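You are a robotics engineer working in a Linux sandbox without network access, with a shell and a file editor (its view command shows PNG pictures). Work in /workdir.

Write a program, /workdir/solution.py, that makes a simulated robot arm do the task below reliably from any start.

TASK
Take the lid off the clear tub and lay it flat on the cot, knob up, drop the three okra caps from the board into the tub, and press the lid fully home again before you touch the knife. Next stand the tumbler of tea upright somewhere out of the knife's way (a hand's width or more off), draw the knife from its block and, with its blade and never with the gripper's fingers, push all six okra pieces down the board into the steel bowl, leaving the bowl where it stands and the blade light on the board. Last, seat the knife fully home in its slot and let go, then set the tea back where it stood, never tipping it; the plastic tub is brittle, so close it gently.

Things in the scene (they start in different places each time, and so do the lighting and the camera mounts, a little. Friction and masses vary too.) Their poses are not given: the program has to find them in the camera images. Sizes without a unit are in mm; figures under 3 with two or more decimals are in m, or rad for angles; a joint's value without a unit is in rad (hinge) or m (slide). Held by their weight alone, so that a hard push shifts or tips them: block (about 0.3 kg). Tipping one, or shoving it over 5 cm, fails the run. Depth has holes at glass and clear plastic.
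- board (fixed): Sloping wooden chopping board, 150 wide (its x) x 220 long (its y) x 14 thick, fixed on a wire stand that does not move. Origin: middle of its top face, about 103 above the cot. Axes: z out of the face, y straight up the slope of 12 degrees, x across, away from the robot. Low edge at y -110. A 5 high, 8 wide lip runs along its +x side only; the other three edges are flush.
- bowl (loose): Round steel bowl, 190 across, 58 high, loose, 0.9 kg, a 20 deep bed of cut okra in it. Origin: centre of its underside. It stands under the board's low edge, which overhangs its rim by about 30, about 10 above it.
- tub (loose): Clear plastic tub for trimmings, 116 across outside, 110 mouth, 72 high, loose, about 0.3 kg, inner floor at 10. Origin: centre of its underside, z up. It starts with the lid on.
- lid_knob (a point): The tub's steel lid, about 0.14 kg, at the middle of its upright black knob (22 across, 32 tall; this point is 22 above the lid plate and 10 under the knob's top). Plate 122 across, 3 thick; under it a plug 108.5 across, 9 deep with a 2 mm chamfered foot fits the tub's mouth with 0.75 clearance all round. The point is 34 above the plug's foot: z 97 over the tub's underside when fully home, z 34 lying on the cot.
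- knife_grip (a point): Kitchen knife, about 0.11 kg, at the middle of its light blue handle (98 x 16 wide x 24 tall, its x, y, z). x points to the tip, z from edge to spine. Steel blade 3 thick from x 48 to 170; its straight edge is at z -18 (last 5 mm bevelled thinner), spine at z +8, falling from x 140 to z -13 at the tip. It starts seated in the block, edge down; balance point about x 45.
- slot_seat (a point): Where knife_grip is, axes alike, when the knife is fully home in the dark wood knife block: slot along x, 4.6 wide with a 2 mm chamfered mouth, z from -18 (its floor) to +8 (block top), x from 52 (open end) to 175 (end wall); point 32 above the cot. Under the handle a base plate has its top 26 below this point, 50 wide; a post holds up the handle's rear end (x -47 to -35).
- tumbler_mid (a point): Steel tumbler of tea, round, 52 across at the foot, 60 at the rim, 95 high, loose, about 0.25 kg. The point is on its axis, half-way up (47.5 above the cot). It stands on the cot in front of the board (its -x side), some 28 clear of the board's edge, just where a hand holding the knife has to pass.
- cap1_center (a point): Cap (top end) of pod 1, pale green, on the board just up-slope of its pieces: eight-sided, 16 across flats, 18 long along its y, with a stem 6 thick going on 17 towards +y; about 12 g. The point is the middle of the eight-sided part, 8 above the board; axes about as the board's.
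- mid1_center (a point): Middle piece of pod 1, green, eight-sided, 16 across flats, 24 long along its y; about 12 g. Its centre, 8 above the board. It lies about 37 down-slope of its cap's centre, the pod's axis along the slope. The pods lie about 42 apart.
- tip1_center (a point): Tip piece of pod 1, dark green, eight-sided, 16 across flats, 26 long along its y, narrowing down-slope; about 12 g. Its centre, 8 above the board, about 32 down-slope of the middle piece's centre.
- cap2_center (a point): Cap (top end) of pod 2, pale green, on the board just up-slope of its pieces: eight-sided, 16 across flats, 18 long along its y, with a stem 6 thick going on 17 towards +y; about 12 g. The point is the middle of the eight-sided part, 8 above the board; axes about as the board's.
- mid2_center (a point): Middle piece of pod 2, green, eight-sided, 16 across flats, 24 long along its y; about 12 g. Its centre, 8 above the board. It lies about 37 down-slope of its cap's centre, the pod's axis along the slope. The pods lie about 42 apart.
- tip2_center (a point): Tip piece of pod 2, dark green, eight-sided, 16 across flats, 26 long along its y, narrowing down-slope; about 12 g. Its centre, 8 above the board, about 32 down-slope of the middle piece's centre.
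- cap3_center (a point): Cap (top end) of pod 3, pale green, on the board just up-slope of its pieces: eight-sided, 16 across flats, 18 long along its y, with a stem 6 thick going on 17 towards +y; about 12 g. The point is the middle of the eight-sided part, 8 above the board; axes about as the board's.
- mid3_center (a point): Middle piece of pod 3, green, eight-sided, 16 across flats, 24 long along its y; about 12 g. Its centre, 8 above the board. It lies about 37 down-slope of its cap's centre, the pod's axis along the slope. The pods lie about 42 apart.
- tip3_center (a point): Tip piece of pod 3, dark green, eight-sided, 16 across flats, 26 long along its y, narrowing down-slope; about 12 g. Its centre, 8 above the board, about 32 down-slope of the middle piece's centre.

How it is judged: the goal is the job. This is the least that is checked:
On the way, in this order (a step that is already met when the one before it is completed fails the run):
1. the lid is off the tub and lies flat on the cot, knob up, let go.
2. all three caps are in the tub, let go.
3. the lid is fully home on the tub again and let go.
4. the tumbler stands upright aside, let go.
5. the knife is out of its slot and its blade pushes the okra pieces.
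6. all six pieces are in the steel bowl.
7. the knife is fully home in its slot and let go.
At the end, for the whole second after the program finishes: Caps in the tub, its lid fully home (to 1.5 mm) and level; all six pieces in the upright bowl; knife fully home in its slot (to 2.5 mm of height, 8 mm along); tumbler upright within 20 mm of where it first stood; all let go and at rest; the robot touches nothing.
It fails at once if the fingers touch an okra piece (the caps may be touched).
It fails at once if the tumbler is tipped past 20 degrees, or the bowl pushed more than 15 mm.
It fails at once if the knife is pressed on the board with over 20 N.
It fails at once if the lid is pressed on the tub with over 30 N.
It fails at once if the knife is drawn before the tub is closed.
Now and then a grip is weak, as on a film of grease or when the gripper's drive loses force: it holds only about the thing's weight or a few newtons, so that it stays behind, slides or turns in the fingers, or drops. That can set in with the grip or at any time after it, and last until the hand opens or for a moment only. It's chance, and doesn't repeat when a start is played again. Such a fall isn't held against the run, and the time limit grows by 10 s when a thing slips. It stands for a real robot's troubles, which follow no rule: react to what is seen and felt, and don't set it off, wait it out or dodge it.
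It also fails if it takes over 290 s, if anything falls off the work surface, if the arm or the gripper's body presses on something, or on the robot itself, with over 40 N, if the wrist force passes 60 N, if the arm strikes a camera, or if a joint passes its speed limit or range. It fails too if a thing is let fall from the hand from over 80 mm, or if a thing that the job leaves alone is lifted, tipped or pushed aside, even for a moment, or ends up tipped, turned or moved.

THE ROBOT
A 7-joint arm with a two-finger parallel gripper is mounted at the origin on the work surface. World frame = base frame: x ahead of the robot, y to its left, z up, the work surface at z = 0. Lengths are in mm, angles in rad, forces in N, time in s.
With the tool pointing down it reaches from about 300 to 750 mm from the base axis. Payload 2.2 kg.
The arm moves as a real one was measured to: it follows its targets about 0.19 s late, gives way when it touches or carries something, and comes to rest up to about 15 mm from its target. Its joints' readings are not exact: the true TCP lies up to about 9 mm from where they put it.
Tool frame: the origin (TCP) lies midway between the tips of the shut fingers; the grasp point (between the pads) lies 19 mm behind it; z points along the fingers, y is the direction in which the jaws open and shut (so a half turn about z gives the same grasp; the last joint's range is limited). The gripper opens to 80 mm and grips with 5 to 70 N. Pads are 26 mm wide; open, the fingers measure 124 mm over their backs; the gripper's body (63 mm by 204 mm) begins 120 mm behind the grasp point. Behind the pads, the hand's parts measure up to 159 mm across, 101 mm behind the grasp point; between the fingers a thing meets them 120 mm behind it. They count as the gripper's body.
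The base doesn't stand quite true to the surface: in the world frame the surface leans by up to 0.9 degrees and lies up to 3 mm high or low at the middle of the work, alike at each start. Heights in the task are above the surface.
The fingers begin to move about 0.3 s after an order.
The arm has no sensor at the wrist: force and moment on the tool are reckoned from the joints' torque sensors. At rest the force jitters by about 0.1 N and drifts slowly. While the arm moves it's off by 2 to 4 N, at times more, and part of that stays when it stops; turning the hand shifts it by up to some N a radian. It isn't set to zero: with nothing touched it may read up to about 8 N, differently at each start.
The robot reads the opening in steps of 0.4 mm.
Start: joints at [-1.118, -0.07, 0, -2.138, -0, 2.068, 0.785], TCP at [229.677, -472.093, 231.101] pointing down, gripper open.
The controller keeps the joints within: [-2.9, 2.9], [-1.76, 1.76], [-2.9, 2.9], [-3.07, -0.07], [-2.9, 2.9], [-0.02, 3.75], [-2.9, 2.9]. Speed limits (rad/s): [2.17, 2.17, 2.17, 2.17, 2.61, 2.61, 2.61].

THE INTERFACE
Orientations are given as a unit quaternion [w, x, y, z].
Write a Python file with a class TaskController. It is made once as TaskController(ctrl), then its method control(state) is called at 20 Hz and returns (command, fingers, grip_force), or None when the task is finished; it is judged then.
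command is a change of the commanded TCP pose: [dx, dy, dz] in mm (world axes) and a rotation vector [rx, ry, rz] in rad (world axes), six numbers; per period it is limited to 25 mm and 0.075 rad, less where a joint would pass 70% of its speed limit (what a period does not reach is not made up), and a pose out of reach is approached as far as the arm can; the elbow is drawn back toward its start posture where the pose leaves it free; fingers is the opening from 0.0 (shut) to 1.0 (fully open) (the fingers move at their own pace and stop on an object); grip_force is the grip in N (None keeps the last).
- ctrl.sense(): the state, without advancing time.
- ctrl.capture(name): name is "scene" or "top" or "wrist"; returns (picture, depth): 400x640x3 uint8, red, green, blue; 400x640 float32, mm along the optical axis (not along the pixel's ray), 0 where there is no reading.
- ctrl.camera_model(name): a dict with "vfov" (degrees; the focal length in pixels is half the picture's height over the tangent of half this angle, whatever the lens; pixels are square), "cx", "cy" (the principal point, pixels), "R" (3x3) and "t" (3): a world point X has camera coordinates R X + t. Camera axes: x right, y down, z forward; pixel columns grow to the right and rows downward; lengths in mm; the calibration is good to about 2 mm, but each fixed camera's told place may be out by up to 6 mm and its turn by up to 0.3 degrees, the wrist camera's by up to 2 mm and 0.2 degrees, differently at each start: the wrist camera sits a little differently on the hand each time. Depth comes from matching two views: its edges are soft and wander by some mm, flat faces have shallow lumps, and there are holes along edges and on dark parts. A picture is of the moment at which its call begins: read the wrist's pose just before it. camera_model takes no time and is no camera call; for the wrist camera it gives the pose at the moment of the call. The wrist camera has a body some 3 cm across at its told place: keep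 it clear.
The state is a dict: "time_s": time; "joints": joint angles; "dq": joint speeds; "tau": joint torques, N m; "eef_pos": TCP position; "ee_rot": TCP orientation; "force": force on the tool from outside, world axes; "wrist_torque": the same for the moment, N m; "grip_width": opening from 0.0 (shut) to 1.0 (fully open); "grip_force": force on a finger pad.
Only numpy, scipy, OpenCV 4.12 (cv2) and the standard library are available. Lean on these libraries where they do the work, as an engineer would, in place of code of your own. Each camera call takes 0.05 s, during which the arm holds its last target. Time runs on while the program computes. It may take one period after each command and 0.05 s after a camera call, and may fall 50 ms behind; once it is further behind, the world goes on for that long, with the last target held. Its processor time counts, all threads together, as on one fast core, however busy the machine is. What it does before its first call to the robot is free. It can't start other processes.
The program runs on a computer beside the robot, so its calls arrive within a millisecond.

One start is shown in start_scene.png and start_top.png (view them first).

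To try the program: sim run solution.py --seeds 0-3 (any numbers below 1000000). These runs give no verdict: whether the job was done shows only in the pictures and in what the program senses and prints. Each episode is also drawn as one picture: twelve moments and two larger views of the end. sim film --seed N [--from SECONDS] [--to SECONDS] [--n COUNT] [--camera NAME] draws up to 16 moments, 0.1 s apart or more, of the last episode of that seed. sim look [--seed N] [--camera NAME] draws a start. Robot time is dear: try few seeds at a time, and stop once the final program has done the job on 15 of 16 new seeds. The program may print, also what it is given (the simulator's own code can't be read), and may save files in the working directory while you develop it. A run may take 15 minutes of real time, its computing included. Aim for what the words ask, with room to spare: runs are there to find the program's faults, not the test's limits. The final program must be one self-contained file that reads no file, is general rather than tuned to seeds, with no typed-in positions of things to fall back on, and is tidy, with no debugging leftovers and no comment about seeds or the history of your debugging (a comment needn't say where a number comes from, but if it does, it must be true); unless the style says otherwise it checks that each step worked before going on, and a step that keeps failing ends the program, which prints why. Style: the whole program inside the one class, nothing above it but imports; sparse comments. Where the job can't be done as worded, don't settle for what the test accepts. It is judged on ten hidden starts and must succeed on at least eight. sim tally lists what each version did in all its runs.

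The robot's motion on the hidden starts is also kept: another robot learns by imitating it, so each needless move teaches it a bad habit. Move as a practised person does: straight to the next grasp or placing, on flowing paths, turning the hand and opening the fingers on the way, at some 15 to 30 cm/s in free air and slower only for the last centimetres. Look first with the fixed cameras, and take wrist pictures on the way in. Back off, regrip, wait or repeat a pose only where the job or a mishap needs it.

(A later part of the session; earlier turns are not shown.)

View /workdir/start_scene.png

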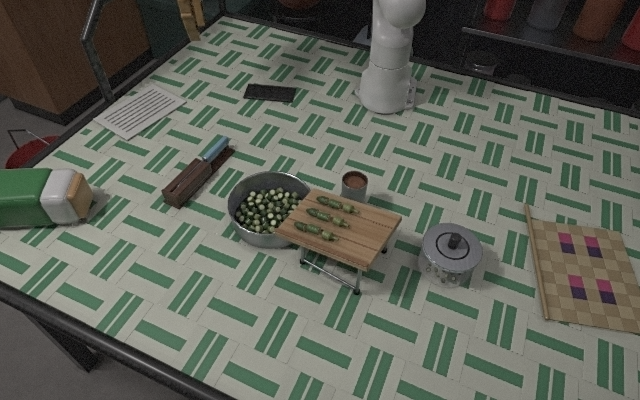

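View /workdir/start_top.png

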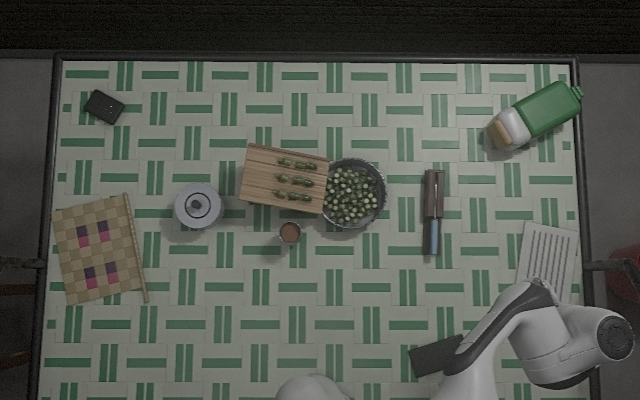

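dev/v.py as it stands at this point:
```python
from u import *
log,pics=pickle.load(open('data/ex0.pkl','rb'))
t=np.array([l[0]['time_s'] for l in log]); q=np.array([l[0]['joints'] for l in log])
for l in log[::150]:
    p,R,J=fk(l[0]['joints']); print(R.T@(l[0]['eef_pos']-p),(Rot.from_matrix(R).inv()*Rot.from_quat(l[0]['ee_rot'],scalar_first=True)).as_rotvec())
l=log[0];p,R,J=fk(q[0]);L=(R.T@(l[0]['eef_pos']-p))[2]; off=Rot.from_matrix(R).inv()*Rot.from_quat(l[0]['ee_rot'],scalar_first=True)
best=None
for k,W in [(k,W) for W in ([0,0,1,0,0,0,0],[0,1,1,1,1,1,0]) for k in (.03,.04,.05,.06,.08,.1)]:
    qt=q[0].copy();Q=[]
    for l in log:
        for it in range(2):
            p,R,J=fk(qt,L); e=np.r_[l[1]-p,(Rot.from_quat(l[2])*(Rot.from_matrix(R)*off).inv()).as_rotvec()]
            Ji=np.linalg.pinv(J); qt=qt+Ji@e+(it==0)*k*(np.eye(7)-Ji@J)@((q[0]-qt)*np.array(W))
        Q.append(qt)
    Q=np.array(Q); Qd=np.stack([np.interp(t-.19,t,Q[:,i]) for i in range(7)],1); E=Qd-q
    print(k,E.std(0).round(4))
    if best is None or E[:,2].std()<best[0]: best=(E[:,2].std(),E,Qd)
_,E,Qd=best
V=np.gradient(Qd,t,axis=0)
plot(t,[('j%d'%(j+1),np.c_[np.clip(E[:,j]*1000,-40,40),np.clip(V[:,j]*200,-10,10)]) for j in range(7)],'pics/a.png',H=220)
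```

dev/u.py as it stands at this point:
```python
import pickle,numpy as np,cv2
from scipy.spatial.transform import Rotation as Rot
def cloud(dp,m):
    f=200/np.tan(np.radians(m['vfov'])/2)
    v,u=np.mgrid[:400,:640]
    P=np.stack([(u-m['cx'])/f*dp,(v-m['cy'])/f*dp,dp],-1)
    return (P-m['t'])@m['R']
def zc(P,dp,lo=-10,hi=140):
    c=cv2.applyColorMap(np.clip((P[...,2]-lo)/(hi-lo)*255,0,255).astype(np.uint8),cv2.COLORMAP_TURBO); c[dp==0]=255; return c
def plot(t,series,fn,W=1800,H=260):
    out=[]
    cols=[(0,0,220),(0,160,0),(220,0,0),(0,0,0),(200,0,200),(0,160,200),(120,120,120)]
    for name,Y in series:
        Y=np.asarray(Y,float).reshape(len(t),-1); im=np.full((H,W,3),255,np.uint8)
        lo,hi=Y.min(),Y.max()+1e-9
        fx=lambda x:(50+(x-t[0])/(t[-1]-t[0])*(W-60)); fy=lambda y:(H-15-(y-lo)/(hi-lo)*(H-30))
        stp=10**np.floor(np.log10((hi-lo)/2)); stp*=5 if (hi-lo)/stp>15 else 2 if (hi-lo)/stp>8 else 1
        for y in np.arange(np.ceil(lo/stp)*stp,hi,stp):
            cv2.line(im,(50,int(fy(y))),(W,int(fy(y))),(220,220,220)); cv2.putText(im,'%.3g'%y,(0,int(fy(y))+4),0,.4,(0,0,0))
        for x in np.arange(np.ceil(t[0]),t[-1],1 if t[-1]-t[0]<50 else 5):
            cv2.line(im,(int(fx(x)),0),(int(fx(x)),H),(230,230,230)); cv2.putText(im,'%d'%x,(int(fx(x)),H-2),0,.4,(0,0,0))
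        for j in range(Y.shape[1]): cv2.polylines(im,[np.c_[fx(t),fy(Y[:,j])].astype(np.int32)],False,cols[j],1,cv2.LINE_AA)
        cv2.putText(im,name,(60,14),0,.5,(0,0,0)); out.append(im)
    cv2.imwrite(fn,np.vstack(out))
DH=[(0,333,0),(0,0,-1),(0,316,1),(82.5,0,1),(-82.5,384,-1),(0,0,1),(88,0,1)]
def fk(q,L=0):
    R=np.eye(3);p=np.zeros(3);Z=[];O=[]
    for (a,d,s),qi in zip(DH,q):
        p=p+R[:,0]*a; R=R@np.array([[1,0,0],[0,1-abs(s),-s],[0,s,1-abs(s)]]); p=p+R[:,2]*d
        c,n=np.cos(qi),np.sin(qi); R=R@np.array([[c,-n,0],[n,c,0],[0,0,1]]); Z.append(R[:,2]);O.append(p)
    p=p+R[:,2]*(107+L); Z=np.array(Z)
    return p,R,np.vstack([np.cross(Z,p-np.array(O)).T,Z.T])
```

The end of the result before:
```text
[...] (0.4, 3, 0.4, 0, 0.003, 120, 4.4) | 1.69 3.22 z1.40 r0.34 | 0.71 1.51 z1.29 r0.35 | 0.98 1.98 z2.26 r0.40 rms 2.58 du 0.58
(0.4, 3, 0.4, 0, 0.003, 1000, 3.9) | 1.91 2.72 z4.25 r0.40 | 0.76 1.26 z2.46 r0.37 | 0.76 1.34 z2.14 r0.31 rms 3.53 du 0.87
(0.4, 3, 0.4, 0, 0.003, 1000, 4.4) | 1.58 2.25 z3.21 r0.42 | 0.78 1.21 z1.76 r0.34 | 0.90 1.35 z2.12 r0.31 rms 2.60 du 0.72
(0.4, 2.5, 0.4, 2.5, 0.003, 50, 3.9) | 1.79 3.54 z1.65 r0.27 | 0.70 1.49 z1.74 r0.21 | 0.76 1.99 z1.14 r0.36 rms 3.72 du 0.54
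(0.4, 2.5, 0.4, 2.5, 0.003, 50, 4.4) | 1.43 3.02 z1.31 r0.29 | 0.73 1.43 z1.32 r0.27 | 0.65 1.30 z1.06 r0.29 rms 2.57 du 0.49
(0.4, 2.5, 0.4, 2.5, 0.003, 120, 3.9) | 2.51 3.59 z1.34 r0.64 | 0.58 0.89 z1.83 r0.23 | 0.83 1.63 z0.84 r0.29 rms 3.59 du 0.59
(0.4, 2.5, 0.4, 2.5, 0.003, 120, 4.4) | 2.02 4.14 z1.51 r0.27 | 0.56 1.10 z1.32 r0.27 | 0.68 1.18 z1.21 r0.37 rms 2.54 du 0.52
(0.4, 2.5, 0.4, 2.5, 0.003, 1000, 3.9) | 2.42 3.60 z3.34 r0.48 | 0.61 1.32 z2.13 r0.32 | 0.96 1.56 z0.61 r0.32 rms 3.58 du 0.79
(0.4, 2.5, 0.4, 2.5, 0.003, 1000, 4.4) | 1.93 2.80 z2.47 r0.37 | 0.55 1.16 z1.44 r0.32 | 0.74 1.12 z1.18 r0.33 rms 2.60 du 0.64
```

```bash
cd /workdir; cat >> dev/u.py <<'E'
def ortho(img,m,o,A,x,y,res):
    f=200/np.tan(np.radians(m['vfov'])/2);K=np.array([[f,0,m['cx']],[0,f,m['cy']],[0,0,1]])
    H=K@np.c_[m['R']@A[:,0]*res,m['R']@A[:,1]*res,m['R']@(o-x*A[:,0]-y*A[:,1])+m['t']]
    return cv2.warpPerspective(img,H,(int(2*x/res)+1,int(2*y/res)+1),flags=cv2.INTER_LINEAR|cv2.WARP_INVERSE_MAP)
E
cat > dev/v.py <<'E'
from u import *
log,pics=pickle.load(open('data/ex0.pkl','rb'))
D={p[0]:p[1:] for p in pics}
rows=[]
for tag,o,A in (('knife_lo',[480,-327,47],np.eye(3)),('lid_lo',[495,338,79],np.eye(3)),('tum_lo',[471,30,100],np.eye(3)),('board_hi',[613,41,115],Rot.from_euler('xz',[12,82-90],degrees=True).as_matrix()@Rot.from_euler('z',90,degrees=True).as_matrix())):
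    im,dp,m,st=D[tag];P=cloud(dp,m);o=np.array(o,float)
    P[...,2]=(P-o)@A[:,2]
    rows.append(np.hstack([ortho(x,m,o,A,140,70,.33) for x in (im[...,::-1].copy(),zc(P,dp,-20,20))]))
cv2.imwrite('pics/a.png',np.vstack(rows))
E
python3 dev/v.py
```

View /workdir/pics/a.png

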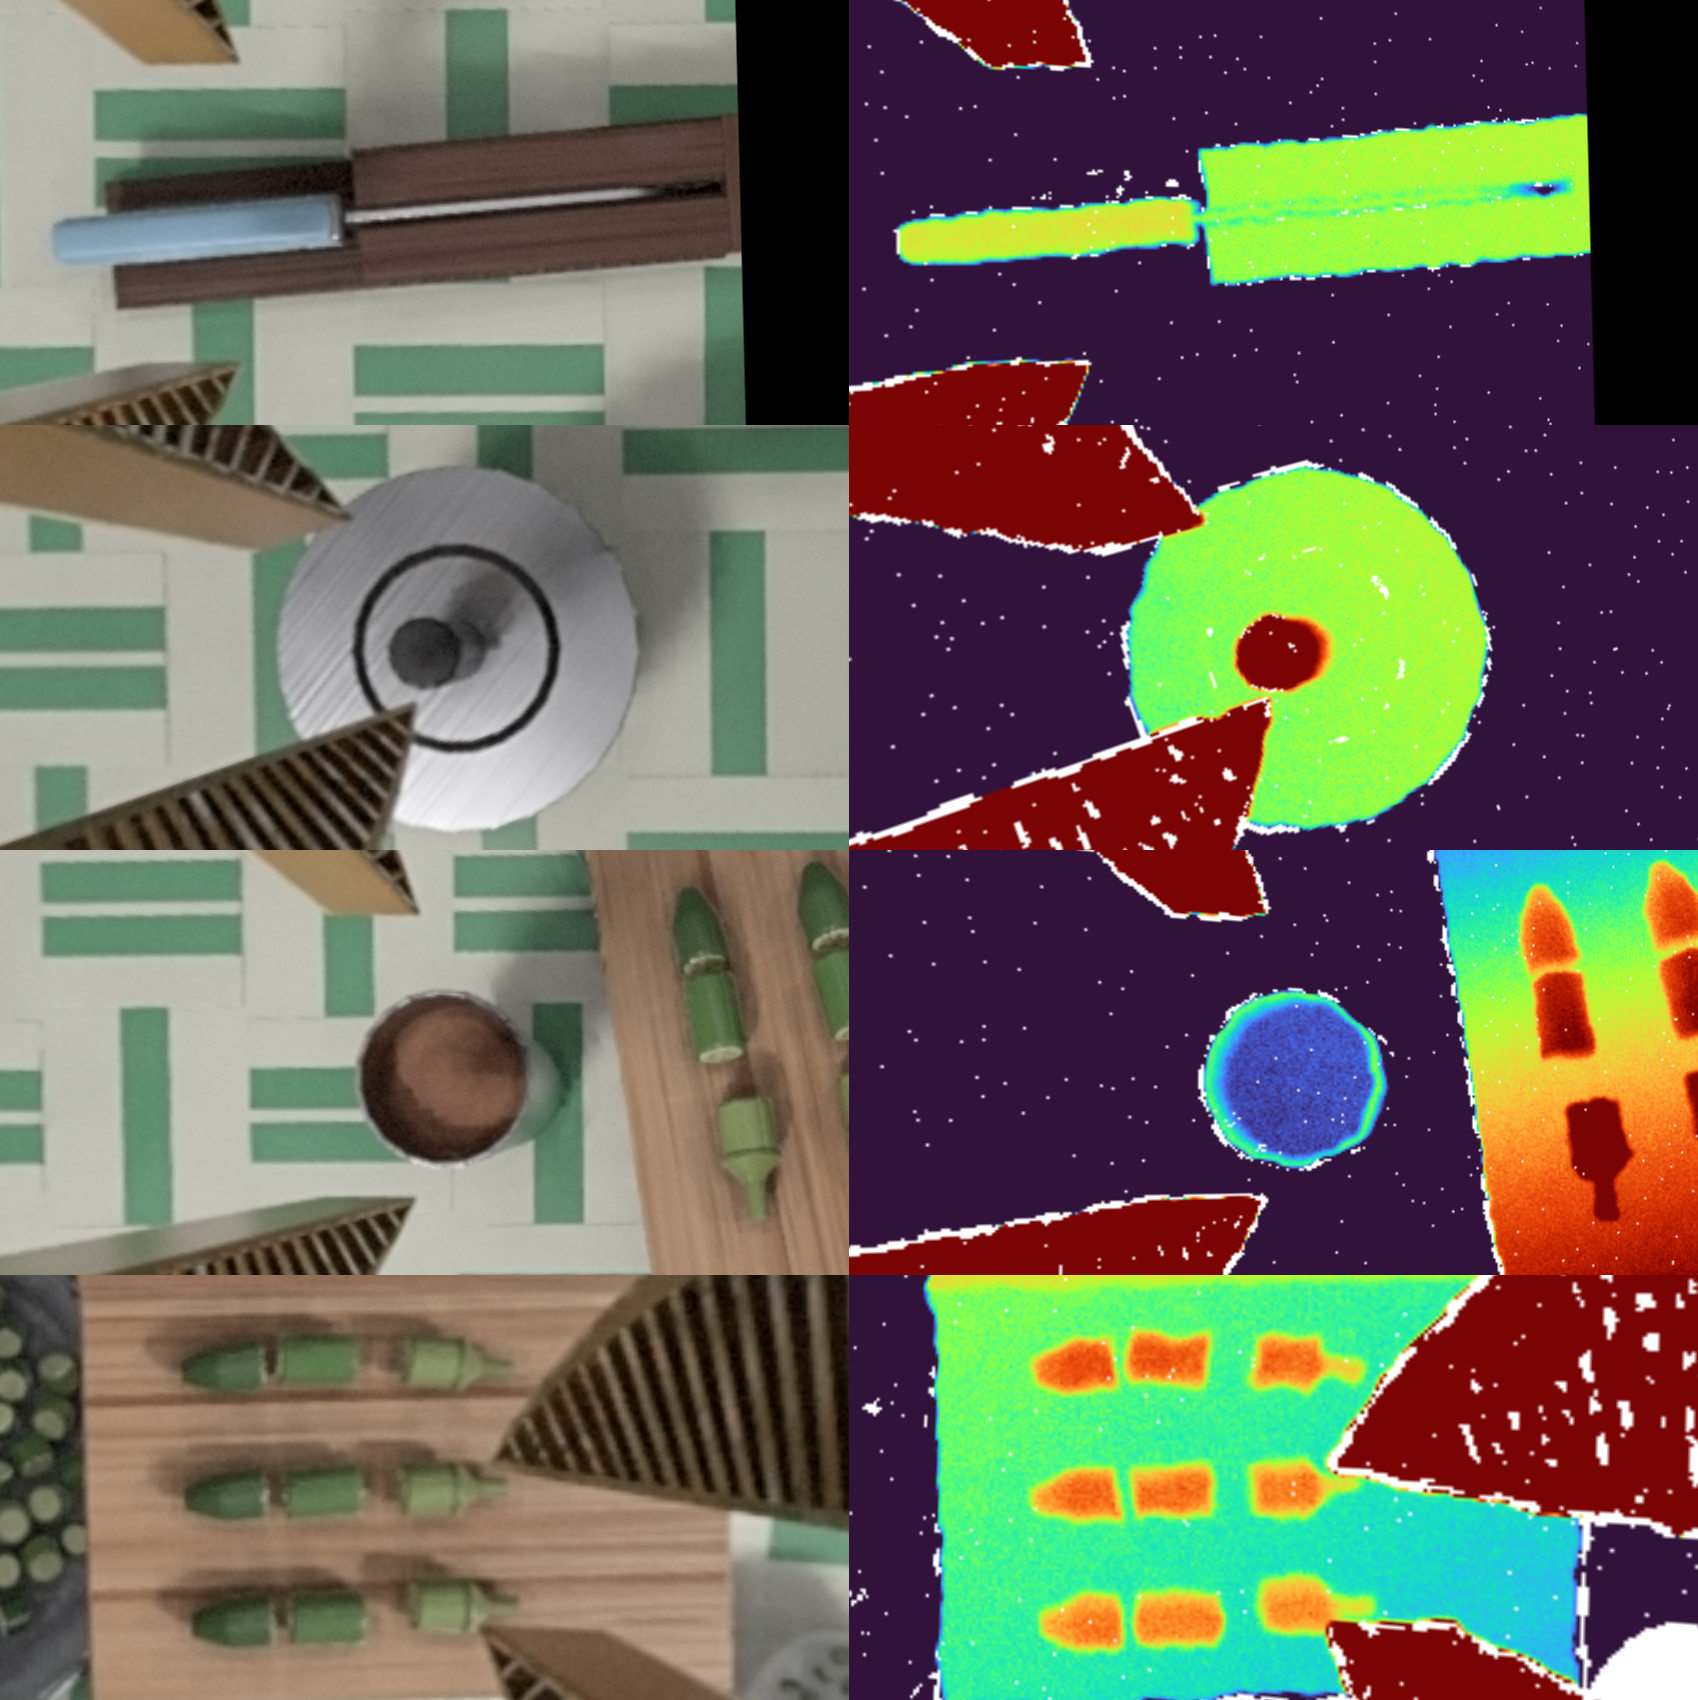

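```bash
cd /workdir; cat > solution.py <<'E'
from collections import deque
from types import SimpleNamespace

import cv2
import numpy as np
from scipy import ndimage
from scipy.spatial.transform import Rotation


class TaskController:
    """Poses are 4x4 matrices in mm. The job is a generator that yields one command a period."""

    class Mishap(Exception):
        pass

    DT = 0.05
    LAG = 0.22
    UP = np.array([0.0, 0.0, 1.0])
    FLIP = np.diag([1.0, -1.0, -1.0, 1.0])
    LINKS = ((0, 333, 0), (0, 0, -1), (0, 316, 1), (82.5, 0, 1), (-82.5, 384, -1), (0, 0, 1), (88, 0, 1))
    JOINT_SPRING = np.diag([40.0, 30, 50, 25, 35, 25, 10])
    HAND_SPRING = np.diag([400.0, 400, 400, 15, 15, 15])
    JOINT_FRICTION = np.array([0.72, 0.58, 0.5, 0.54, 0.68, 0.58, 0.18])
    RING = 33.0

    def __init__(self, ctrl):
        cv2.setNumThreads(1)
        self.ctrl = ctrl
        self.window = np.hanning(10)[1:-1] / np.hanning(10).sum()
        self.trim = np.zeros(6)
        self.slide = np.zeros(7)
        self.mount = np.zeros(3)
        self.opening, self.squeeze = 80.0, 30.0
        self.holding = None
        self.touching = False
        self.owed = 0
        self.forces = deque(maxlen=8)
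        self.feel()
        self.sent = self.hand.copy()
        self.rest_at(self.hand)
        self.script = self.job()

    def control(self, state):
        try:
            return next(self.script, None)
        except self.Mishap as why:
            print(f"Stopped: {why}")
            return None

    # ---------------------------------------------------------------- geometry

    @staticmethod
    def frame(origin, up=(0.0, 0.0, 1.0), ahead=(1.0, 0.0, 0.0)):
        z = np.asarray(up, float) / np.linalg.norm(up)
        y = np.cross(z, ahead)
        y /= np.linalg.norm(y)
        pose = np.eye(4)
        pose[:3] = np.column_stack([np.cross(y, z), y, z, origin])
        return pose

    @staticmethod
    def shift(x=0.0, y=0.0, z=0.0, yaw=0.0, pitch=0.0):
        pose = np.eye(4)
        pose[:3, :3] = Rotation.from_euler("ZY", [yaw, pitch]).as_matrix()
        pose[:3, 3] = x, y, z
        return pose

    @staticmethod
    def moved(pose, step):
        pose = pose.copy()
        pose[:3, 3] += step[:3]
        if len(step) == 6:
            pose[:3, :3] = cv2.Rodrigues(np.array(step[3:], float))[0] @ pose[:3, :3]
        return pose

    @staticmethod
    def gap(to, start):
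        turn = Rotation.from_matrix(to[:3, :3] @ start[:3, :3].T).as_rotvec()
        return np.r_[to[:3, 3] - start[:3, 3], turn]

    @staticmethod
    def to_world(pose, points):
        return np.asarray(points) @ pose[:3, :3].T + pose[:3, 3]

    @staticmethod
    def to_local(pose, points):
        return (np.asarray(points) - pose[:3, 3]) @ pose[:3, :3]

    def backed(self, hand, distance):
        return self.moved(hand, -distance * hand[:3, 2])

    # ------------------------------------------------------------------ motion

    def feel(self):
        self.state = self.ctrl.sense()
        self.hand = np.eye(4)
        self.hand[:3, :3] = Rotation.from_quat(np.roll(self.state["ee_rot"], -1)).as_matrix()
        self.hand[:3, 3] = self.state["eef_pos"]
        self.width = 80.0 * self.state["grip_width"]

    def rest_at(self, pose):
        self.aim = pose.copy()
        self.trail = deque([self.aim] * len(self.window), maxlen=len(self.window))
        self.refs = deque([self.aim] * 6, maxlen=6)
        self.error = np.zeros(6)

    def friction_offset(self, step, gain):
        """The shift of the target that overcomes the joints' dry friction."""
        turn, at, axes, origins = np.eye(3), np.zeros(3), [], []
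        for (a, d, twist), q in zip(self.LINKS, self.state["joints"]):
            at = at + a * turn[:, 0]
            turn = turn @ cv2.Rodrigues(np.array([twist * np.pi / 2, 0, 0]))[0]
            at = at + d * turn[:, 2]
            turn = turn @ cv2.Rodrigues(np.array([0, 0, q]))[0]
            axes.append(turn[:, 2])
            origins.append(at)
        axes, origins = np.array(axes), np.array(origins)
        tip = np.hstack([np.cross(axes, self.hand[:3, 3] - origins), axes]).T
        flange = np.hstack([np.cross(axes, at + 107 * turn[:, 2] - origins) / 1000, axes]).T
        free = [0, 1, 3, 4, 5, 6]
        wanted, behind = np.linalg.solve(tip[:, free], np.column_stack([step, self.error])).T
        self.slide[free] += wanted / 0.0075 + 2.5 * gain * np.clip(behind / 0.003, -1, 1)
        self.slide = np.clip(self.slide, -1, 1)
        spring = self.JOINT_SPRING + flange.T @ self.HAND_SPRING @ flange
        return tip @ np.linalg.solve(spring, self.JOINT_FRICTION * self.slide)

    def tick(self):
        """One period: smooth the aim, correct for the arm's errors and send the command."""
        last = self.refs[-1]
        self.trail.append(self.aim)
        ref = np.tensordot(self.window, np.array(self.trail), 1)
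        u, _, vt = np.linalg.svd(ref[:3, :3])
        ref[:3, :3] = u @ vt
        self.refs.append(ref)
        if self.owed:
            self.owed -= 1
            return
        self.feel()
        late = self.gap(self.refs[0], self.refs[1])
        self.error = self.gap(self.refs[1], self.hand) + (self.LAG / self.DT - 4) * late
        gain = 0.0 if self.touching else self.DT / (1 + (np.linalg.norm(late[:3]) / 6) ** 2)
        limit = np.repeat([20.0, 0.08], 3)
        self.trim = np.clip(self.trim + 2.5 * gain * self.error, -limit, limit)
        offset = self.trim + 0.4 * self.error + self.friction_offset(self.gap(ref, last), gain)
        command = self.gap(self.moved(ref, offset), self.sent)
        command /= max(1, np.linalg.norm(command[:3]) / 22, np.linalg.norm(command[3:]) / 0.062)
        self.sent = self.moved(self.sent, command)
        yield command, self.opening / 80.0, self.squeeze
        self.feel()
        self.forces.append(np.array(self.state["force"]))
        if self.holding and self.width < self.holding - 5:
            self.holding = None
            raise self.Mishap("it slipped out of the fingers")

    def wait(self, seconds, until=lambda: False):
        for _ in range(round(seconds / self.DT)):
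            if until():
                return True
            yield from self.tick()
        return until()

    def step_to(self, goal, speed):
        step = self.gap(goal, self.aim)
        periods = max(np.linalg.norm(step[:3]) / speed, np.linalg.norm(step[3:]) / 1.0) / self.DT
        self.aim = self.moved(self.aim, step / max(periods, 1))
        yield from self.tick()
        return periods <= 1

    def glide(self, goal, speed):
        while not (yield from self.step_to(goal, speed)):
            pass

    def travel(self, goal, top, speed=260.0, bend=55.0):
        """Arch over to the goal at a height of at least top, turning the hand on the way."""
        start, end = self.aim[:3, 3], goal[:3, 3]
        corners = [start] + [np.r_[p[:2], top] for p in (start, end) if p[2] < top - 2] + [end]
        path, u = [start], np.linspace(0, 1, 9)[:, None]
        for a, b, c in zip(corners, corners[1:], corners[2:]):
            before, after = (b + (p - b) * min(bend / (np.linalg.norm(p - b) + 1e-6), share)
                             for p, share in ((a, 1 if a is start else 0.5), (c, 1 if c is end else 0.5)))
            path.extend((1 - u) ** 2 * before + 2 * u * (1 - u) * b + u ** 2 * after)
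        path = np.array(path + [end])
        legs = np.diff(path, axis=0)
        length = np.r_[0, np.cumsum(np.linalg.norm(legs, axis=1))]
        across = np.r_[0, np.cumsum(np.linalg.norm(legs * [1, 1, 0.2], axis=1) + 1e-9)]
        first, turn = self.aim, self.gap(goal, self.aim)[3:]
        periods = int(max(length[-1] / speed, np.linalg.norm(turn) / 0.9) / self.DT) + 1
        for s in np.linspace(0, length[-1], periods + 1)[1:]:
            at = np.array([np.interp(s, length, path[:, i]) for i in range(3)])
            self.aim = self.moved(first, np.r_[at - start, turn * np.interp(s, length, across) / across[-1]])
            yield from self.tick()

    def close_in(self, goal, look, gate, tolerance, stop=0.0):
        """Come down the hand's axis; look() renews the goal. Pass the gate height only when lined up."""
        height = (goal[:3, 3] - self.aim[:3, 3]) @ goal[:3, 2]
        pictures, waited = [gate + 85, gate + 50, gate + 22], 0
        while height > stop:
            off = self.gap(goal, self.hand)
            above = off[:3] @ goal[:3, 2]
            aside = np.linalg.norm(off[:3] - above * goal[:3, 2])
            if look and pictures and above < pictures[0] and aside < 45:
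                pictures = [p for p in pictures if p <= above]
                goal = look()
            lined_up = (aside + 120 * np.linalg.norm(off[3:]) < tolerance + waited / 20
                        and not (look and pictures))
            floor = stop if lined_up or height < gate else gate
            waited += height == floor
            if waited > 80:
                raise self.Mishap("the hand would not line up")
            height = max(height - np.clip(3.2 * (height - floor) + 28, 28, 200) * self.DT, floor)
            yield from self.step_to(self.backed(goal, height), 220)
        return goal

    def arrive(self, tolerance):
        yield from self.wait(1.5, lambda: np.linalg.norm(self.gap(self.aim, self.hand)[:3]) < tolerance)

    def press(self, goal, firmness=4.5, beyond=22.0):
        """Move on along the hand's axis until something stops it; returns the height left over the goal."""
        down = goal[:3, 2]
        unloaded = np.mean(self.forces, axis=0)
        far, stopped = self.backed(goal, -beyond), False
        while not stopped and np.linalg.norm(self.gap(far, self.refs[0])[:3]) > 0.5:
            self.touching = self.touching or self.gap(goal, self.hand)[:3] @ down < 4 or self.error[:3] @ down > 2.5
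            yield from self.step_to(far, 28)
            stopped = self.error[:3] @ down > firmness or (unloaded - self.forces[-1]) @ down > 2 * firmness
        left = self.gap(goal, self.hand)[:3] @ down
        self.rest_at(self.backed(goal, left))
        return left

    def grasp(self, size, force, slack=4.0):
        self.opening, self.squeeze, self.touching = 0.0, force, True
        widths = deque(maxlen=3)

        def shut():
            widths.append(self.width)
            return len(widths) == 3 and self.width < start - 2 and np.ptp(widths) < 0.5

        start = self.width
        yield from self.wait(2.0, shut)
        self.touching = False
        if abs(self.width - size) > slack:
            raise self.Mishap(f"the fingers shut to {self.width:.0f} mm, not {size:.0f}")
        self.holding = self.width

    def release(self, opening):
        wide = min(self.width + 6, opening - 1)
        self.holding, self.opening = None, opening
        yield from self.wait(1.5, lambda: self.width > wide)
        self.touching = False

    # ------------------------------------------------------------------ vision

    def look(self, camera="wrist"):
        self.feel()
        model = self.ctrl.camera_model(camera)
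        picture, depth = self.ctrl.capture(camera)
        self.owed = 1
        focal = depth.shape[0] / 2 / np.tan(np.radians(model["vfov"]) / 2)
        lens = np.array([[focal, 0, model["cx"]], [0, focal, model["cy"]], [0, 0, 1]])
        pose = np.eye(4)
        pose[:3] = np.column_stack([model["R"], model["t"]])
        pose = np.linalg.inv(pose)
        if camera == "wrist":
            pose = self.moved(pose, self.hand[:3, :3] @ self.mount)
        return SimpleNamespace(picture=picture, depth=depth, lens=lens, pose=pose,
                               hand=self.hand if camera == "wrist" else None, width=self.width)

    def pixels(self, view, points):
        rays = self.to_local(view.pose, points) @ view.lens.T
        return rays[..., :2] / np.maximum(rays[..., 2:], 1)

    def points(self, view, frame, low, high, stride=1, fingers=False):
        """The depth points inside a box of the frame, in that frame, and their colours."""
        box = np.stack(np.meshgrid(*zip(low, high)), -1).reshape(-1, 3)
        corners = self.pixels(view, self.to_world(frame, box))
        u0, v0 = np.clip(corners.min(0), 0, view.depth.shape[::-1]).astype(int)
        u1, v1 = np.clip(corners.max(0), 0, view.depth.shape[::-1]).astype(int)
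        v, u = np.mgrid[v0:v1:stride, u0:u1:stride].reshape(2, -1)
        depth = view.depth[v, u]
        seen = np.column_stack([u * depth, v * depth, depth]) @ np.linalg.inv(view.lens).T
        local = self.to_world(np.linalg.inv(frame) @ view.pose, seen)
        keep = (depth > 0) & (local > low).all(1) & (local < high).all(1)
        seen, local, colour = seen[keep], local[keep], view.picture[v[keep], u[keep]].astype(float) + 1
        if view.hand is not None and not fingers:
            x, y, z = self.to_world(np.linalg.inv(view.hand) @ view.pose, seen).T
            out = np.abs(y) - view.width / 2
            keep = (np.abs(x) > 16) | (z > 3) | (out < -2) | (out > 6 - 0.5 * z)
            local, colour = local[keep], colour[keep]
        return local, colour

    def sample(self, view, points):
        where = self.pixels(view, points).astype(np.float32)
        return cv2.remap(view.picture, where, None, cv2.INTER_LINEAR).astype(np.float32)

    def plane(self, frame, points, what):
        """The frame, moved along its z and tilted to lie on the plane that most of the points are on."""
        if len(points) < 40:
            raise self.Mishap(f"cannot see {what}")
        points = points[::len(points) // 2500 + 1]
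        terms = np.column_stack([points[:, :2], np.ones(len(points))])
        miss = np.abs(points[:, 2] - np.median(points[:, 2]))
        for _ in range(6):
            good = miss <= 3 * np.median(miss)
            fit = np.linalg.lstsq(terms[good], points[good, 2], rcond=None)[0]
            miss = np.abs(points[:, 2] - terms @ fit)
        return frame @ self.frame([0, 0, fit[2]], [-fit[0], -fit[1], 1])

    def ground(self, view, near):
        """The cot under a point, as this picture has it."""
        frame = self.frame(np.r_[near[:2], 0])
        return self.plane(frame, self.points(view, frame, (-220, -220, -25), (220, 220, 25), 5)[0], "the cot")

    @staticmethod
    def blobs(points, cell, thinnest, least):
        """Masks of the connected groups of points as seen from above, without their thin parts."""
        if not len(points):
            return []
        i, j = ((points[:, :2] - points[:, :2].min(0)) / cell).astype(int).T + 3
        grid = np.zeros((i.max() + 4, j.max() + 4), np.uint8)
        grid[i, j] = 1
        grid = ndimage.binary_closing(grid, np.ones((2, 2)))
        grid = ndimage.binary_opening(grid, np.ones((round(thinnest / cell),) * 2))
        labels, count = ndimage.label(grid)
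        areas = np.bincount(labels.ravel()) * cell ** 2
        return [labels[i, j] == k for k in range(1, count + 1) if areas[k] >= least]

    @staticmethod
    def outline(points):
        """Centre, length, breadth and long direction (towards +x) of the enclosing rectangle."""
        centre, (a, b), angle = cv2.minAreaRect(points[:, :2].astype(np.float32))
        angle = (np.radians(angle + 90 * (b > a)) + np.pi / 2) % np.pi - np.pi / 2
        return np.array(centre), max(a, b), min(a, b), angle

    @staticmethod
    def circle(points, radius, centre):
        for scale in (4, 3, 2, 1, 1, 0.6, 0.6):
            rays = points - centre
            miss = np.linalg.norm(rays, axis=1) - radius
            weight = 1 / (1 + (miss / scale) ** 2)
            terms = rays / (miss + radius)[:, None] * weight[:, None]
            centre = centre + np.linalg.lstsq(terms, miss * weight, rcond=None)[0]
        return centre, miss

    def survey(self):
        """Find everything roughly, and the free parts of the cot, in the top picture."""
        view = self.look("top")
        points, colour = self.points(view, np.eye(4), (150, -620, -40), (850, 620, 400))
        self.cot = self.plane(np.eye(4), points[points[:, 2] < 30], "the cot")
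        points[:, 2] = self.to_local(self.cot, points)[:, 2]

        def best(low, high, length, breadth, what):
            layer = points[(points[:, 2] > low) & (points[:, 2] < high)]
            groups = [layer[mask] for mask in self.blobs(layer, 4, 12, 1200)]
            miss = [np.abs(np.array(self.outline(g)[1:3]) - (length, breadth)).sum() for g in groups]
            if not groups or min(miss) > 60:
                raise self.Mishap(f"cannot find {what}")
            return groups[np.argmin(miss)]

        centre, _, _, angle = self.outline(best(62, 150, 220, 155, "the board"))
        self.board = self.shift(*centre, 103, angle % np.pi - np.pi / 2) @ self.frame(
            [0, 0, 0], [0, -np.tan(np.radians(12)), 1])
        self.lid = self.shift(*self.outline(best(55, 120, 122, 118, "the tub"))[0], 75)
        self.tumbler = self.shift(*self.outline(best(55, 120, 58, 55, "the tumbler"))[0], 0)
        centre, _, _, angle = self.outline(best(22, 58, 228, 50, "the knife block"))
        self.seat = self.shift(*centre, 32, angle) @ self.shift(-66)
        red, green, blue = colour.T
        taken = (points[:, 2] > 16) | (red > 1.1 * green) | (blue > 1.15 * green)
        self.clutter = np.vstack([points[taken][mask][::3, :2] for mask in self.blobs(points[taken], 4, 8, 300)])

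    def measure_mount(self):
        """The wrist camera's sideways error shows on the inner face of the far finger."""
        view, half = self.look(), self.width / 2
        face = self.points(view, view.hand, (-8, half - 4, -90), (5, half + 4, -15), 2, fingers=True)[0]
        if len(face) > 50:
            self.mount[1] = half - 0.4 - np.median(face[:, 1])

    def free_spot(self, radius, near, avoid=()):
        """The place nearest to a point that has room for a thing and keeps from (point, distance) pairs."""
        spots = np.mgrid[250:650:10, -450:450:10].reshape(2, -1).T
        reach = np.linalg.norm(spots, axis=1)
        spots = spots[(reach > 350) & (reach < 620)]
        spots = spots[KDTree(self.clutter).query(spots, distance_upper_bound=radius)[0] >= radius]
        for point, distance in avoid:
            spots = spots[np.linalg.norm(spots - point[:2], axis=1) > distance]
        if not len(spots):
            raise self.Mishap("no free place on the cot")
        return spots[np.argmin(np.linalg.norm(spots - near[:2], axis=1))]

    def see_lid(self, view, guess):
        """The middle of the plate's top, from the black ring on it."""
        points = self.points(view, guess, (-48, -48, -30), (48, 48, 30))[0]
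        plate = self.plane(guess, points[np.linalg.norm(points[:, :2], axis=1) < 48], "the lid")
        grid = np.moveaxis(np.mgrid[-65:66, -65:66, 0:1][..., 0], 0, -1).astype(float)
        grey = self.sample(view, self.to_world(plate, grid)).mean(2)
        dark = cv2.morphologyEx(np.log(grey + 10), cv2.MORPH_BLACKHAT, np.ones((7, 7)))
        ring = np.abs(np.linalg.norm(grid[28:-28, 28:-28], axis=2) - self.RING) < 1.3
        match = cv2.matchTemplate(np.minimum(dark, 0.6), ring.astype(np.float32), cv2.TM_CCOEFF)
        centre = np.array(np.unravel_index(match.argmax(), match.shape)) - 28.0
        angles, radii = np.arange(0, 2 * np.pi, 0.07), self.RING + np.arange(-4, 4.1, 0.2)
        rays = np.column_stack([np.cos(angles), np.sin(angles), 0 * angles])
        grey = self.sample(view, self.to_world(plate, np.r_[centre, 0] + rays[:, None] * radii[:, None])).mean(2)
        grey = ndimage.gaussian_filter1d(grey, 4, axis=1)
        clear = grey.min(1) < 0.75 * np.minimum(grey[:, 0], grey[:, -1])
        found = centre + (rays[:, :2] * radii[grey.argmin(1), None])[clear]
        centre, miss = self.circle(found, self.RING, centre)
        if np.sum(np.abs(miss) < 0.8) < 22:
            raise self.Mishap("cannot see the lid")
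        return plate @ self.shift(*centre)

    def see_tumbler(self, view, guess):
        """The point on the cot under the middle of the rim."""
        cot = self.ground(view, guess[:3, 3])
        points = self.points(view, cot, (-55, -55, 65), (55, 55, 125))[0]
        groups = [points[mask] for mask in self.blobs(points, 2, 8, 1000)]
        if not groups:
            raise self.Mishap("cannot see the tumbler")
        top = min(groups, key=lambda g: np.linalg.norm(g[:, :2].mean(0)))
        rim = top[top[:, 2] > np.percentile(top[:, 2], 98) - 5]
        return cot @ self.shift(*self.circle(rim[:, :2], 28.5, self.outline(top)[0])[0])

    def see_board(self, view):
        points, colour = self.points(view, self.board, (-100, -135, -22), (100, 135, 22), 2)
        wood = colour[:, 0] > 1.1 * colour[:, 1]
        inner = (np.abs(points[:, 0]) < 55) & (np.abs(points[:, 1]) < 90)
        face = self.plane(self.board, points[wood & inner], "the board")
        points = self.to_local(face, self.to_world(self.board, points[wood]))
        points = points[np.abs(points[:, 2] - 2) < 5]
        groups = [points[mask] for mask in self.blobs(points, 3, 6, 3000)]
        if not groups:
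            raise self.Mishap("cannot see the board")
        points = np.vstack(groups)
        yaw = min(np.radians(np.arange(-6, 6.1, 0.25)), key=lambda a: np.ptp(np.percentile(
            points[::3, :2] @ [np.cos(a), np.sin(a)], [0.5, 99.5])))
        points = self.to_local(self.shift(yaw=yaw), points)
        left, low = np.percentile(points[:, :2], 0.3, axis=0)
        return face @ self.shift(yaw=yaw) @ self.shift(left + 74.5, low + 109.5)

    def see_okra(self, view):
        """Groups of points, in the board's frame, of the green things lying on it."""
        points, colour = self.points(view, self.board, (-80, -118, 9), (80, 112, 24))
        points = points[(colour[:, 1] > 1.02 * colour[:, 0]) & (colour[:, 1] > 1.2 * colour[:, 2])]
        return [points[mask] for mask in self.blobs(points, 1.25, 7.5, 90)]

    def see_seat(self, view, guess):
        """Where the knife's grip lies when it is home, from the block's top face."""
        cot = self.ground(view, self.to_world(guess, [80, 0, 0]))
        seat = self.frame(self.to_world(cot, self.to_local(cot, guess[:3, 3]) * [1, 1, 0] + [0, 0, 32]),
                          cot[:3, 2], guess[:3, 0])
        points, colour = self.points(view, seat, (25, -50, 4), (200, 50, 12))
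        points = points[colour[:, 0] > colour[:, 2]]
        groups = self.blobs(points, 1.5, 6, 400)
        if not groups:
            raise self.Mishap("cannot see the knife block")
        points = points[np.any(groups, axis=0)]
        slices = [points[np.abs(points[:, 0] - x) < 3] for x in np.arange(60, 190, 6)]
        sides = np.array([[s[:, 0].mean(), *np.percentile(s[:, 1], [1, 99])] for s in slices if len(s) > 30])
        sides = sides.reshape(-1, 3)[np.abs(np.diff(sides.reshape(-1, 3))[:, 1] - 43) < 3]
        if len(sides) < 6:
            raise self.Mishap("cannot see the knife block's sides")
        slope, middle = np.polyfit(sides[:, 0], sides[:, 1:].mean(1), 1)
        turned = self.shift(0, middle, np.median(points[:, 2]) - 8, np.arctan(slope))
        return seat @ turned @ self.shift(np.percentile(self.to_local(turned, points)[:, 0], 1) - 53)

    # ---------------------------------------------------------------- the job

    def job(self):
        self.survey()
        self.measure_mount()
        self.owed = 0
        for step in (self.open_tub, self.bin_caps, self.close_tub, self.tea_aside,
                     self.draw_knife, self.sweep, self.seat_knife, self.tea_back):
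            yield from step()
        yield from self.wait(0.6)

    def over(self, thing, height):
        """The hand pointing down over a thing beside the board, turned as it is for the caps."""
        yaw = max(np.arctan2(thing[1, 3], thing[0, 3]), 0) - np.pi / 2
        level = self.frame(thing[:3, 3], thing[:3, 2], [np.cos(yaw), np.sin(yaw), 0])
        return level @ self.shift(z=height) @ self.FLIP

    def take_lid(self, top):
        def look():
            self.lid = self.see_lid(self.look(), self.lid)
            return self.over(self.lid, 7)

        self.opening = 50.0
        yield from self.travel(self.over(self.lid, 85), top)
        yield from self.close_in(self.over(self.lid, 7), look, 30, 7)
        yield from self.arrive(1.5)
        yield from self.grasp(22, 35)
        view = self.look()
        self.lid = self.see_lid(view, self.lid)
        self.lid_in_hand = np.linalg.inv(view.hand) @ self.lid
        self.rest_at(view.hand)

    def open_tub(self):
        yield from self.take_lid(160)
        self.home = self.lid
        inward = self.home[:3, 3] + 0.25 * (self.tumbler[:3, 3] * [0.5, 1, 1] - self.home[:3, 3])
        spot = self.free_spot(90, inward)
        yield from self.glide(self.backed(self.aim, 12), 50)
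        goal = self.moved(self.aim, np.r_[spot - self.home[:2, 3], 0])
        goal[2, 3] = self.home[2, 3] - 56
        yield from self.travel(self.backed(goal, 50), self.home[2, 3] + 45, 200, 30)

        def look():
            cot = self.ground(self.look(), spot)
            return self.frame(cot[:3, 3], cot[:3, 2], self.home[:3, 0]) @ self.shift(z=12) @ np.linalg.inv(self.lid_in_hand)

        goal = yield from self.close_in(goal, look, 8, 30, 5)
        left = yield from self.press(goal)
        print('lid down', left)
        self.lid = self.hand @ self.lid_in_hand
        yield from self.release(42)
        yield from self.glide(self.backed(self.aim, 30), 200)

    def bin_caps(self):
        def grip():
            return self.board @ self.shift(*cap, 3.5, -np.pi / 2) @ self.FLIP

        def look():
            nonlocal cap, caps
            view = self.look()
            before, self.board = self.board, self.see_board(view)
            groups = self.see_okra(view)
            found = [np.array([np.percentile(g[:, 0], [5, 95]).mean(), np.percentile(g[:, 1], 2) + 11]) for g in groups]
            if caps is None:
                caps = sorted((a for a in found if not any(abs(b[0] - a[0]) < 18 and b[1] > a[1] for b in found)), key=lambda a: a[0])
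                if len(caps) != 3:
                    raise self.Mishap("cannot see three caps")
                cap = caps[0]
            near = [a for a in found if np.linalg.norm(a - cap) < 12]
            if near:
                cap = near[0]
            print('cap', cap, len(near), self.board[:3,3])
            return grip()

        caps, cap = None, np.array([-42.0, 5.0])
        for index in range(3):
            cap = caps[index] if caps else cap
            self.opening = 34.0
            yield from self.travel(self.backed(grip(), 75), 170)
            yield from self.close_in(grip(), look, 22, 5)
            yield from self.arrive(1.5)
            yield from self.grasp(16, 15)
            yield from self.glide(self.backed(self.aim, 20), 120)
            drop = self.over(self.home, -32) @ self.shift(0, 18 * (index - 1))
            yield from self.travel(self.backed(drop, 70), 165)
            yield from self.close_in(drop, lambda: self.look() and drop, 40, 20)
            yield from self.arrive(6)
            yield from self.release(34)
            yield from self.glide(self.backed(self.aim, 45), 220)

    def close_tub(self):
        yield from self.take_lid(125)
        goal = self.frame(self.home[:3, 3], self.home[:3, 2], self.over(self.home, 0)[:3, 0])
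        def look():
            view = self.look()
            lid = self.see_lid(view, view.hand @ self.lid_in_hand)
            self.lid_in_hand = np.linalg.inv(view.hand) @ self.frame(lid[:3, 3], lid[:3, 2], view.hand[:3, 0])
            print('in hand', self.gap(self.lid_in_hand, self.FLIP))
            return goal @ np.linalg.inv(self.lid_in_hand)
        yield from self.travel(self.over(self.home, 45), self.home[2, 3] + 45, 200, 30)
        hand = yield from self.close_in(self.over(self.home, 7), look, 15, 2.0, 12)
        left = yield from self.press(hand, 7)
        print('lid home', left, self.gap(self.see_lid(self.look(), self.home), self.home))
        yield from self.release(60)
        yield from self.glide(self.backed(self.aim, 30), 200)

    def tea_grip(self, foot):
        return self.frame(foot[:3, 3], foot[:3, 2], self.board[:3, 0]) @ self.shift(z=48) @ self.FLIP

    def move_tea(self, spot):
        def look():
            self.tumbler = self.see_tumbler(self.look(), self.tumbler)
            print('tea', self.tumbler[:3, 3])
            return self.tea_grip(self.tumbler)

        self.opening = 80.0
        yield from self.travel(self.backed(self.tea_grip(self.tumbler), 105), 160)
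        yield from self.close_in(self.tea_grip(self.tumbler), look, 54, 6)
        yield from self.arrive(2)
        yield from self.grasp(59, 30)
        self.look()
        start = self.tumbler
        goal = self.moved(self.hand, np.r_[spot - self.tumbler[:2, 3], 0])
        goal[2, 3] -= self.tumbler[:2, 2] @ (spot - self.tumbler[:2, 3])
        yield from self.travel(self.backed(goal, 18), self.hand[2, 3] + 22, 160, 20)
        self.look()
        yield from self.arrive(22)
        yield from self.close_in(goal, None, 10, 8, 5)
        left = yield from self.press(goal)
        print('tea down', left)
        self.tumbler = self.moved(self.tumbler, np.r_[spot - self.tumbler[:2, 3], 0])
        yield from self.release(80)
        yield from self.glide(self.backed(self.aim, 55), 180)
        return start

    def tea_aside(self):
        lane = [self.to_world(self.board, [-95, y, 0]) for y in range(-120, 41, 20)]
        way = np.linspace(self.seat[:3, 3], lane[0], 12)
        spot = self.free_spot(85, self.tumbler[:3, 3], [(p, 150) for p in (*lane, *way, self.tumbler[:3, 3])])
        self.tea_home = yield from self.move_tea(spot)

    def tea_back(self):
        yield from self.move_tea(self.tea_home[:2, 3])

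    def draw_knife(self):
        grip = self.shift(24, 0, -11) @ self.FLIP

        def look():
            self.seat = self.see_seat(self.look(), self.seat)
            print('seat', self.gap(self.seat, np.eye(4)))
            return self.seat @ grip

        self.opening = 80.0
        yield from self.glide(self.backed(self.aim, 20), 200)
        self.opening = 44.0
        yield from self.travel(self.backed(self.seat @ grip, 110), 150)
        yield from self.close_in(self.seat @ grip, look, 28, 5)
        yield from self.arrive(1.2)
        yield from self.grasp(16, 60)
        look()
        self.knife_in_hand = np.linalg.inv(self.hand) @ self.seat
        print('knife in hand', self.gap(self.knife_in_hand, self.FLIP))
        self.rest_at(self.hand)
        yield from self.glide(self.backed(self.aim, 32), 70)

    def sweep(self):
        def blade(y):
            return self.board @ self.shift(63 - 170, y, 18 + 3) @ np.linalg.inv(self.knife_in_hand)

        def look():
            nonlocal behind
            view = self.look()
            self.board = self.see_board(view)
            groups = self.see_okra(view)
            if groups:
                behind = np.vstack(groups)[:, 1].max() + 16
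            print('sweep', behind, len(groups), self.board[:3, 3], np.vstack(groups)[:,0].min(), np.vstack(groups)[:,0].max())
            return blade(behind)

        behind = 5.0
        yield from self.travel(self.backed(blade(behind), 65), 170, 220)
        yield from self.close_in(blade(behind), look, 20, 6)
        yield from self.arrive(6)
        yield from self.glide(blade(-118), 60)
        yield from self.arrive(6)
        self.look()
        yield from self.glide(self.backed(self.aim, 30), 150)

    def seat_knife(self):
        def look():
            self.seat = self.see_seat(self.look(), self.seat)
            print('seat', self.gap(self.seat, np.eye(4)))
            return self.seat @ np.linalg.inv(self.knife_in_hand)

        goal = self.seat @ np.linalg.inv(self.knife_in_hand)
        yield from self.travel(self.backed(goal, 90), 170, 220)
        goal = yield from self.close_in(goal, look, 33, 2.0, 29)
        left = yield from self.press(goal, 6)
        print('knife home', left)
        self.look()
        yield from self.release(44)
        yield from self.glide(self.backed(self.aim, 30), 200)
E
sed -i 's/^from scipy.spatial.transform/from scipy.spatial import KDTree\nfrom scipy.spatial.transform/' solution.py
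cat > dev/tail.py <<'E'

import pickle as _pk, time as _tm, builtins as _b, traceback as _tb, sys as _sys
np.set_printoptions(precision=3, suppress=True, linewidth=160)
_Base = TaskController
class _Rec:
    def __init__(s, c): s.c=c; s.pics=[]
    def sense(s): return s.c.sense()
    def camera_model(s,n): s.m=s.c.camera_model(n); return s.m
    def capture(s,n):
        st=s.c.sense(); r=s.c.capture(n); f=_sys._getframe(1); names=[]
        while f and f.f_code.co_name!='control': names.append(f.f_code.co_name); f=f.f_back
        s.pics.append(('/'.join(names[::-1]),r[0],r[1],s.m,st,s.o.mount.copy())); return r
class TaskController(_Base):
    def __init__(s, ctrl):
        global print
        s.rec=_Rec(ctrl); s.rec.o=s; s.log=[]; s.lines=[]
        def print(*a):
            s.lines.append(' '.join(['%.2f'%s.state['time_s']]+[('%.2f'%x if isinstance(x,float) else str(x)) for x in a]))
        _Base.__init__(s, s.rec)
    def control(s, st):
        try: r=_Base.control(s, st)
        except Exception: s.lines.append(_tb.format_exc()); r=None
        g=s.script; names=[]
        while g is not None and hasattr(g,'gi_code'): names.append(g.gi_code.co_name); g=g.gi_yieldfrom
        s.log.append((st,s.refs[-1][:3,3].copy(),s.error.copy(),s.opening,'/'.join(names),s.trim.copy()))
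        if r is not None: r=_inject(s,st,r,names)
        if r is None or st['time_s']>285:
            for n in ('top','scene'): s.rec.camera_model(n); s.rec.capture(n)
            _pk.dump((s.log,s.rec.pics,s.lines),open('/workdir/data/run_SEED.pkl','wb'))
            open('/workdir/data/run_SEED.txt','w').write('\n'.join(s.lines)+'\n')
            return None
        return r
def _inject(s,st,r,names): return r
E
cat > dev/go.sh <<'E'
#!/bin/bash
# usage: go.sh [-i inject.py] seeds...
cd /workdir; inj=/dev/null; if [ "$1" = -i ]; then inj=$2; shift 2; fi
for s in "$@"; do ( cat solution.py dev/tail.py $inj | sed "s/run_SEED/run_$s/" > dev/r$s.py; rm -f data/run_$s.*; sim run dev/r$s.py --seeds $s > data/out_$s.txt 2>&1; rm dev/r$s.py ); cat data/out_$s.txt data/run_$s.txt; done
E
chmod +x dev/go.sh
cat > dev/off.py <<'E'
from u import *
import sys,time; sys.path.insert(0,'/workdir')
from solution import TaskController as TC
np.set_printoptions(precision=3, suppress=True, linewidth=160)
class Fake:
    def set(s,im,dp,m,st): s.im,s.dp,s.m,s.st=im,dp,m,st
    def sense(s): return s.st
    def camera_model(s,n): return s.m
    def capture(s,n): return s.im,s.dp
def start(k):
    d=pickle.load(open(f'data/start{k}.pkl','rb')); F=Fake(); F.set(*d['top']); c=TC(F); c.survey(); F.set(*d['wrist']); c.measure_mount(); return c,F
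def load(k):
    log,pics,lines=pickle.load(open(f'data/run_{k}.pkl','rb')); F=Fake(); F.set(*pics[0][1:5]); c=TC(F); c.survey(); c.mount=pics[-1][5]; return c,F,log,pics
E
cat > dev/v.py <<'E'
from off import *
for k in range(8):
    t=time.time();c,F=start(k);print(k,round(time.time()-t,3),*[c.gap(x,np.eye(4))[[0,1,5]] for x in (c.board,c.lid,c.tumbler,c.seat)],c.mount)
c,F=start(0)
for p in pickle.load(open('data/ex0.pkl','rb'))[1]:
    F.set(*p[1:]);t=time.time();v=c.look();n=p[0][:3]
    if n=='kni': r=c.seat=c.see_seat(v,c.seat)
    elif n=='tum': r=c.see_tumbler(v,c.tumbler)
    elif n=='lid': r=c.see_lid(v,c.lid)
    else: r=c.board=c.see_board(v); print([g.mean(0).round() for g in c.see_okra(v)])
    print(p[0],c.gap(r,np.eye(4)),round(time.time()-t,3))
E
OMP_NUM_THREADS=1 python3 dev/v.py
```

```text
0 0.057 [616.385  46.843  -0.171] [498.437 341.647   0.   ] [473.185  34.544   0.   ] [ 405.137 -312.168   -0.119] [ 0.   -0.22  0.  ]
1 0.049 [604.775  97.476   0.137] [ 533.528 -350.587    0.   ] [472.32   69.852   0.   ] [409.276 348.316  -0.125] [0.   1.46 0.  ]
2 0.049 [605.791  51.609  -0.142] [ 545.263 -322.236    0.   ] [456.975  28.823   0.   ] [390.08  343.173  -0.153] [0.    0.388 0.   ]
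3 0.047 [585.293  43.462  -0.01 ] [523.621 319.025   0.   ] [452.47   30.388   0.   ] [ 442.68  -350.705   -0.017] [0.    0.046 0.   ]
4 0.05 [627.785  65.447  -0.178] [520.24 329.61   0.  ] [487.28   54.247   0.   ] [ 410.427 -312.67    -0.063] [0.    0.273 0.   ]
5 0.046 [627.044  81.134  -0.075] [ 550.605 -347.783    0.   ] [488.704  53.08    0.   ] [399.128 325.627   0.051] [ 0.    -0.159  0.   ]
6 0.053 [611.518  51.807  -0.051] [ 551.156 -361.602    0.   ] [475.275  40.666   0.   ] [428.626 289.665   0.154] [ 0.    -0.605  0.   ]
7 0.058 [614.993  86.499  -0.076] [ 541.43  -322.221    0.   ] [474.872  72.349   0.   ] [396.738 316.51    0.013] [0.    1.191 0.   ]
knife_hi [ 404.917 -324.452   38.993   -0.022   -0.006   -0.081] 0.006
knife_lo [ 407.07  -321.283   38.24    -0.019   -0.007   -0.086] 0.008
tum_hi [478.175  31.098   5.537  -0.022  -0.018   0.   ] 0.004
tum_lo [478.492  33.771   5.059  -0.02   -0.018   0.   ] 0.005
[array([-44., -62.,  14.]), array([-44., -34.,  15.]), array([-41.,   5.,  15.]), array([ -3., -63.,  14.]), array([ -3., -34.,  15.]), array([-3.,  1., 15.]), array([ 38., -63.,  15.]), array([37.,  5., 15.]), array([ 39., -34.,  15.])]
board_hi [617.167  40.199 109.303   0.184  -0.035  -0.177] 0.01
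[array([-43., -32.,  14.]), array([-43., -61.,  14.]), array([ -3., -63.,  14.]), array([ -2., -33.,  15.]), array([-2.,  2., 15.]), array([ 38., -63.,  14.]), array([ 40., -34.,  15.])]
board_lo [615.524  42.012 108.945   0.185  -0.038  -0.155] 0.013
[array([-44., -61.,  14.]), array([-44., -33.,  15.]), array([-40.,   5.,  15.]), array([ -4., -63.,  14.]), array([ -2., -33.,  15.]), array([-2., -1., 15.]), array([ 37., -63.,  14.]), array([38.,  4., 15.]), array([ 39., -35.,  14.])]
shut [616.268  40.928 109.143   0.184  -0.038  -0.155] 0.011
lid_hi [506.776 340.159  78.661  -0.018  -0.031   0.   ] 0.008
lid_lo [505.097 342.188  78.248  -0.016  -0.029   0.   ] 0.008
```

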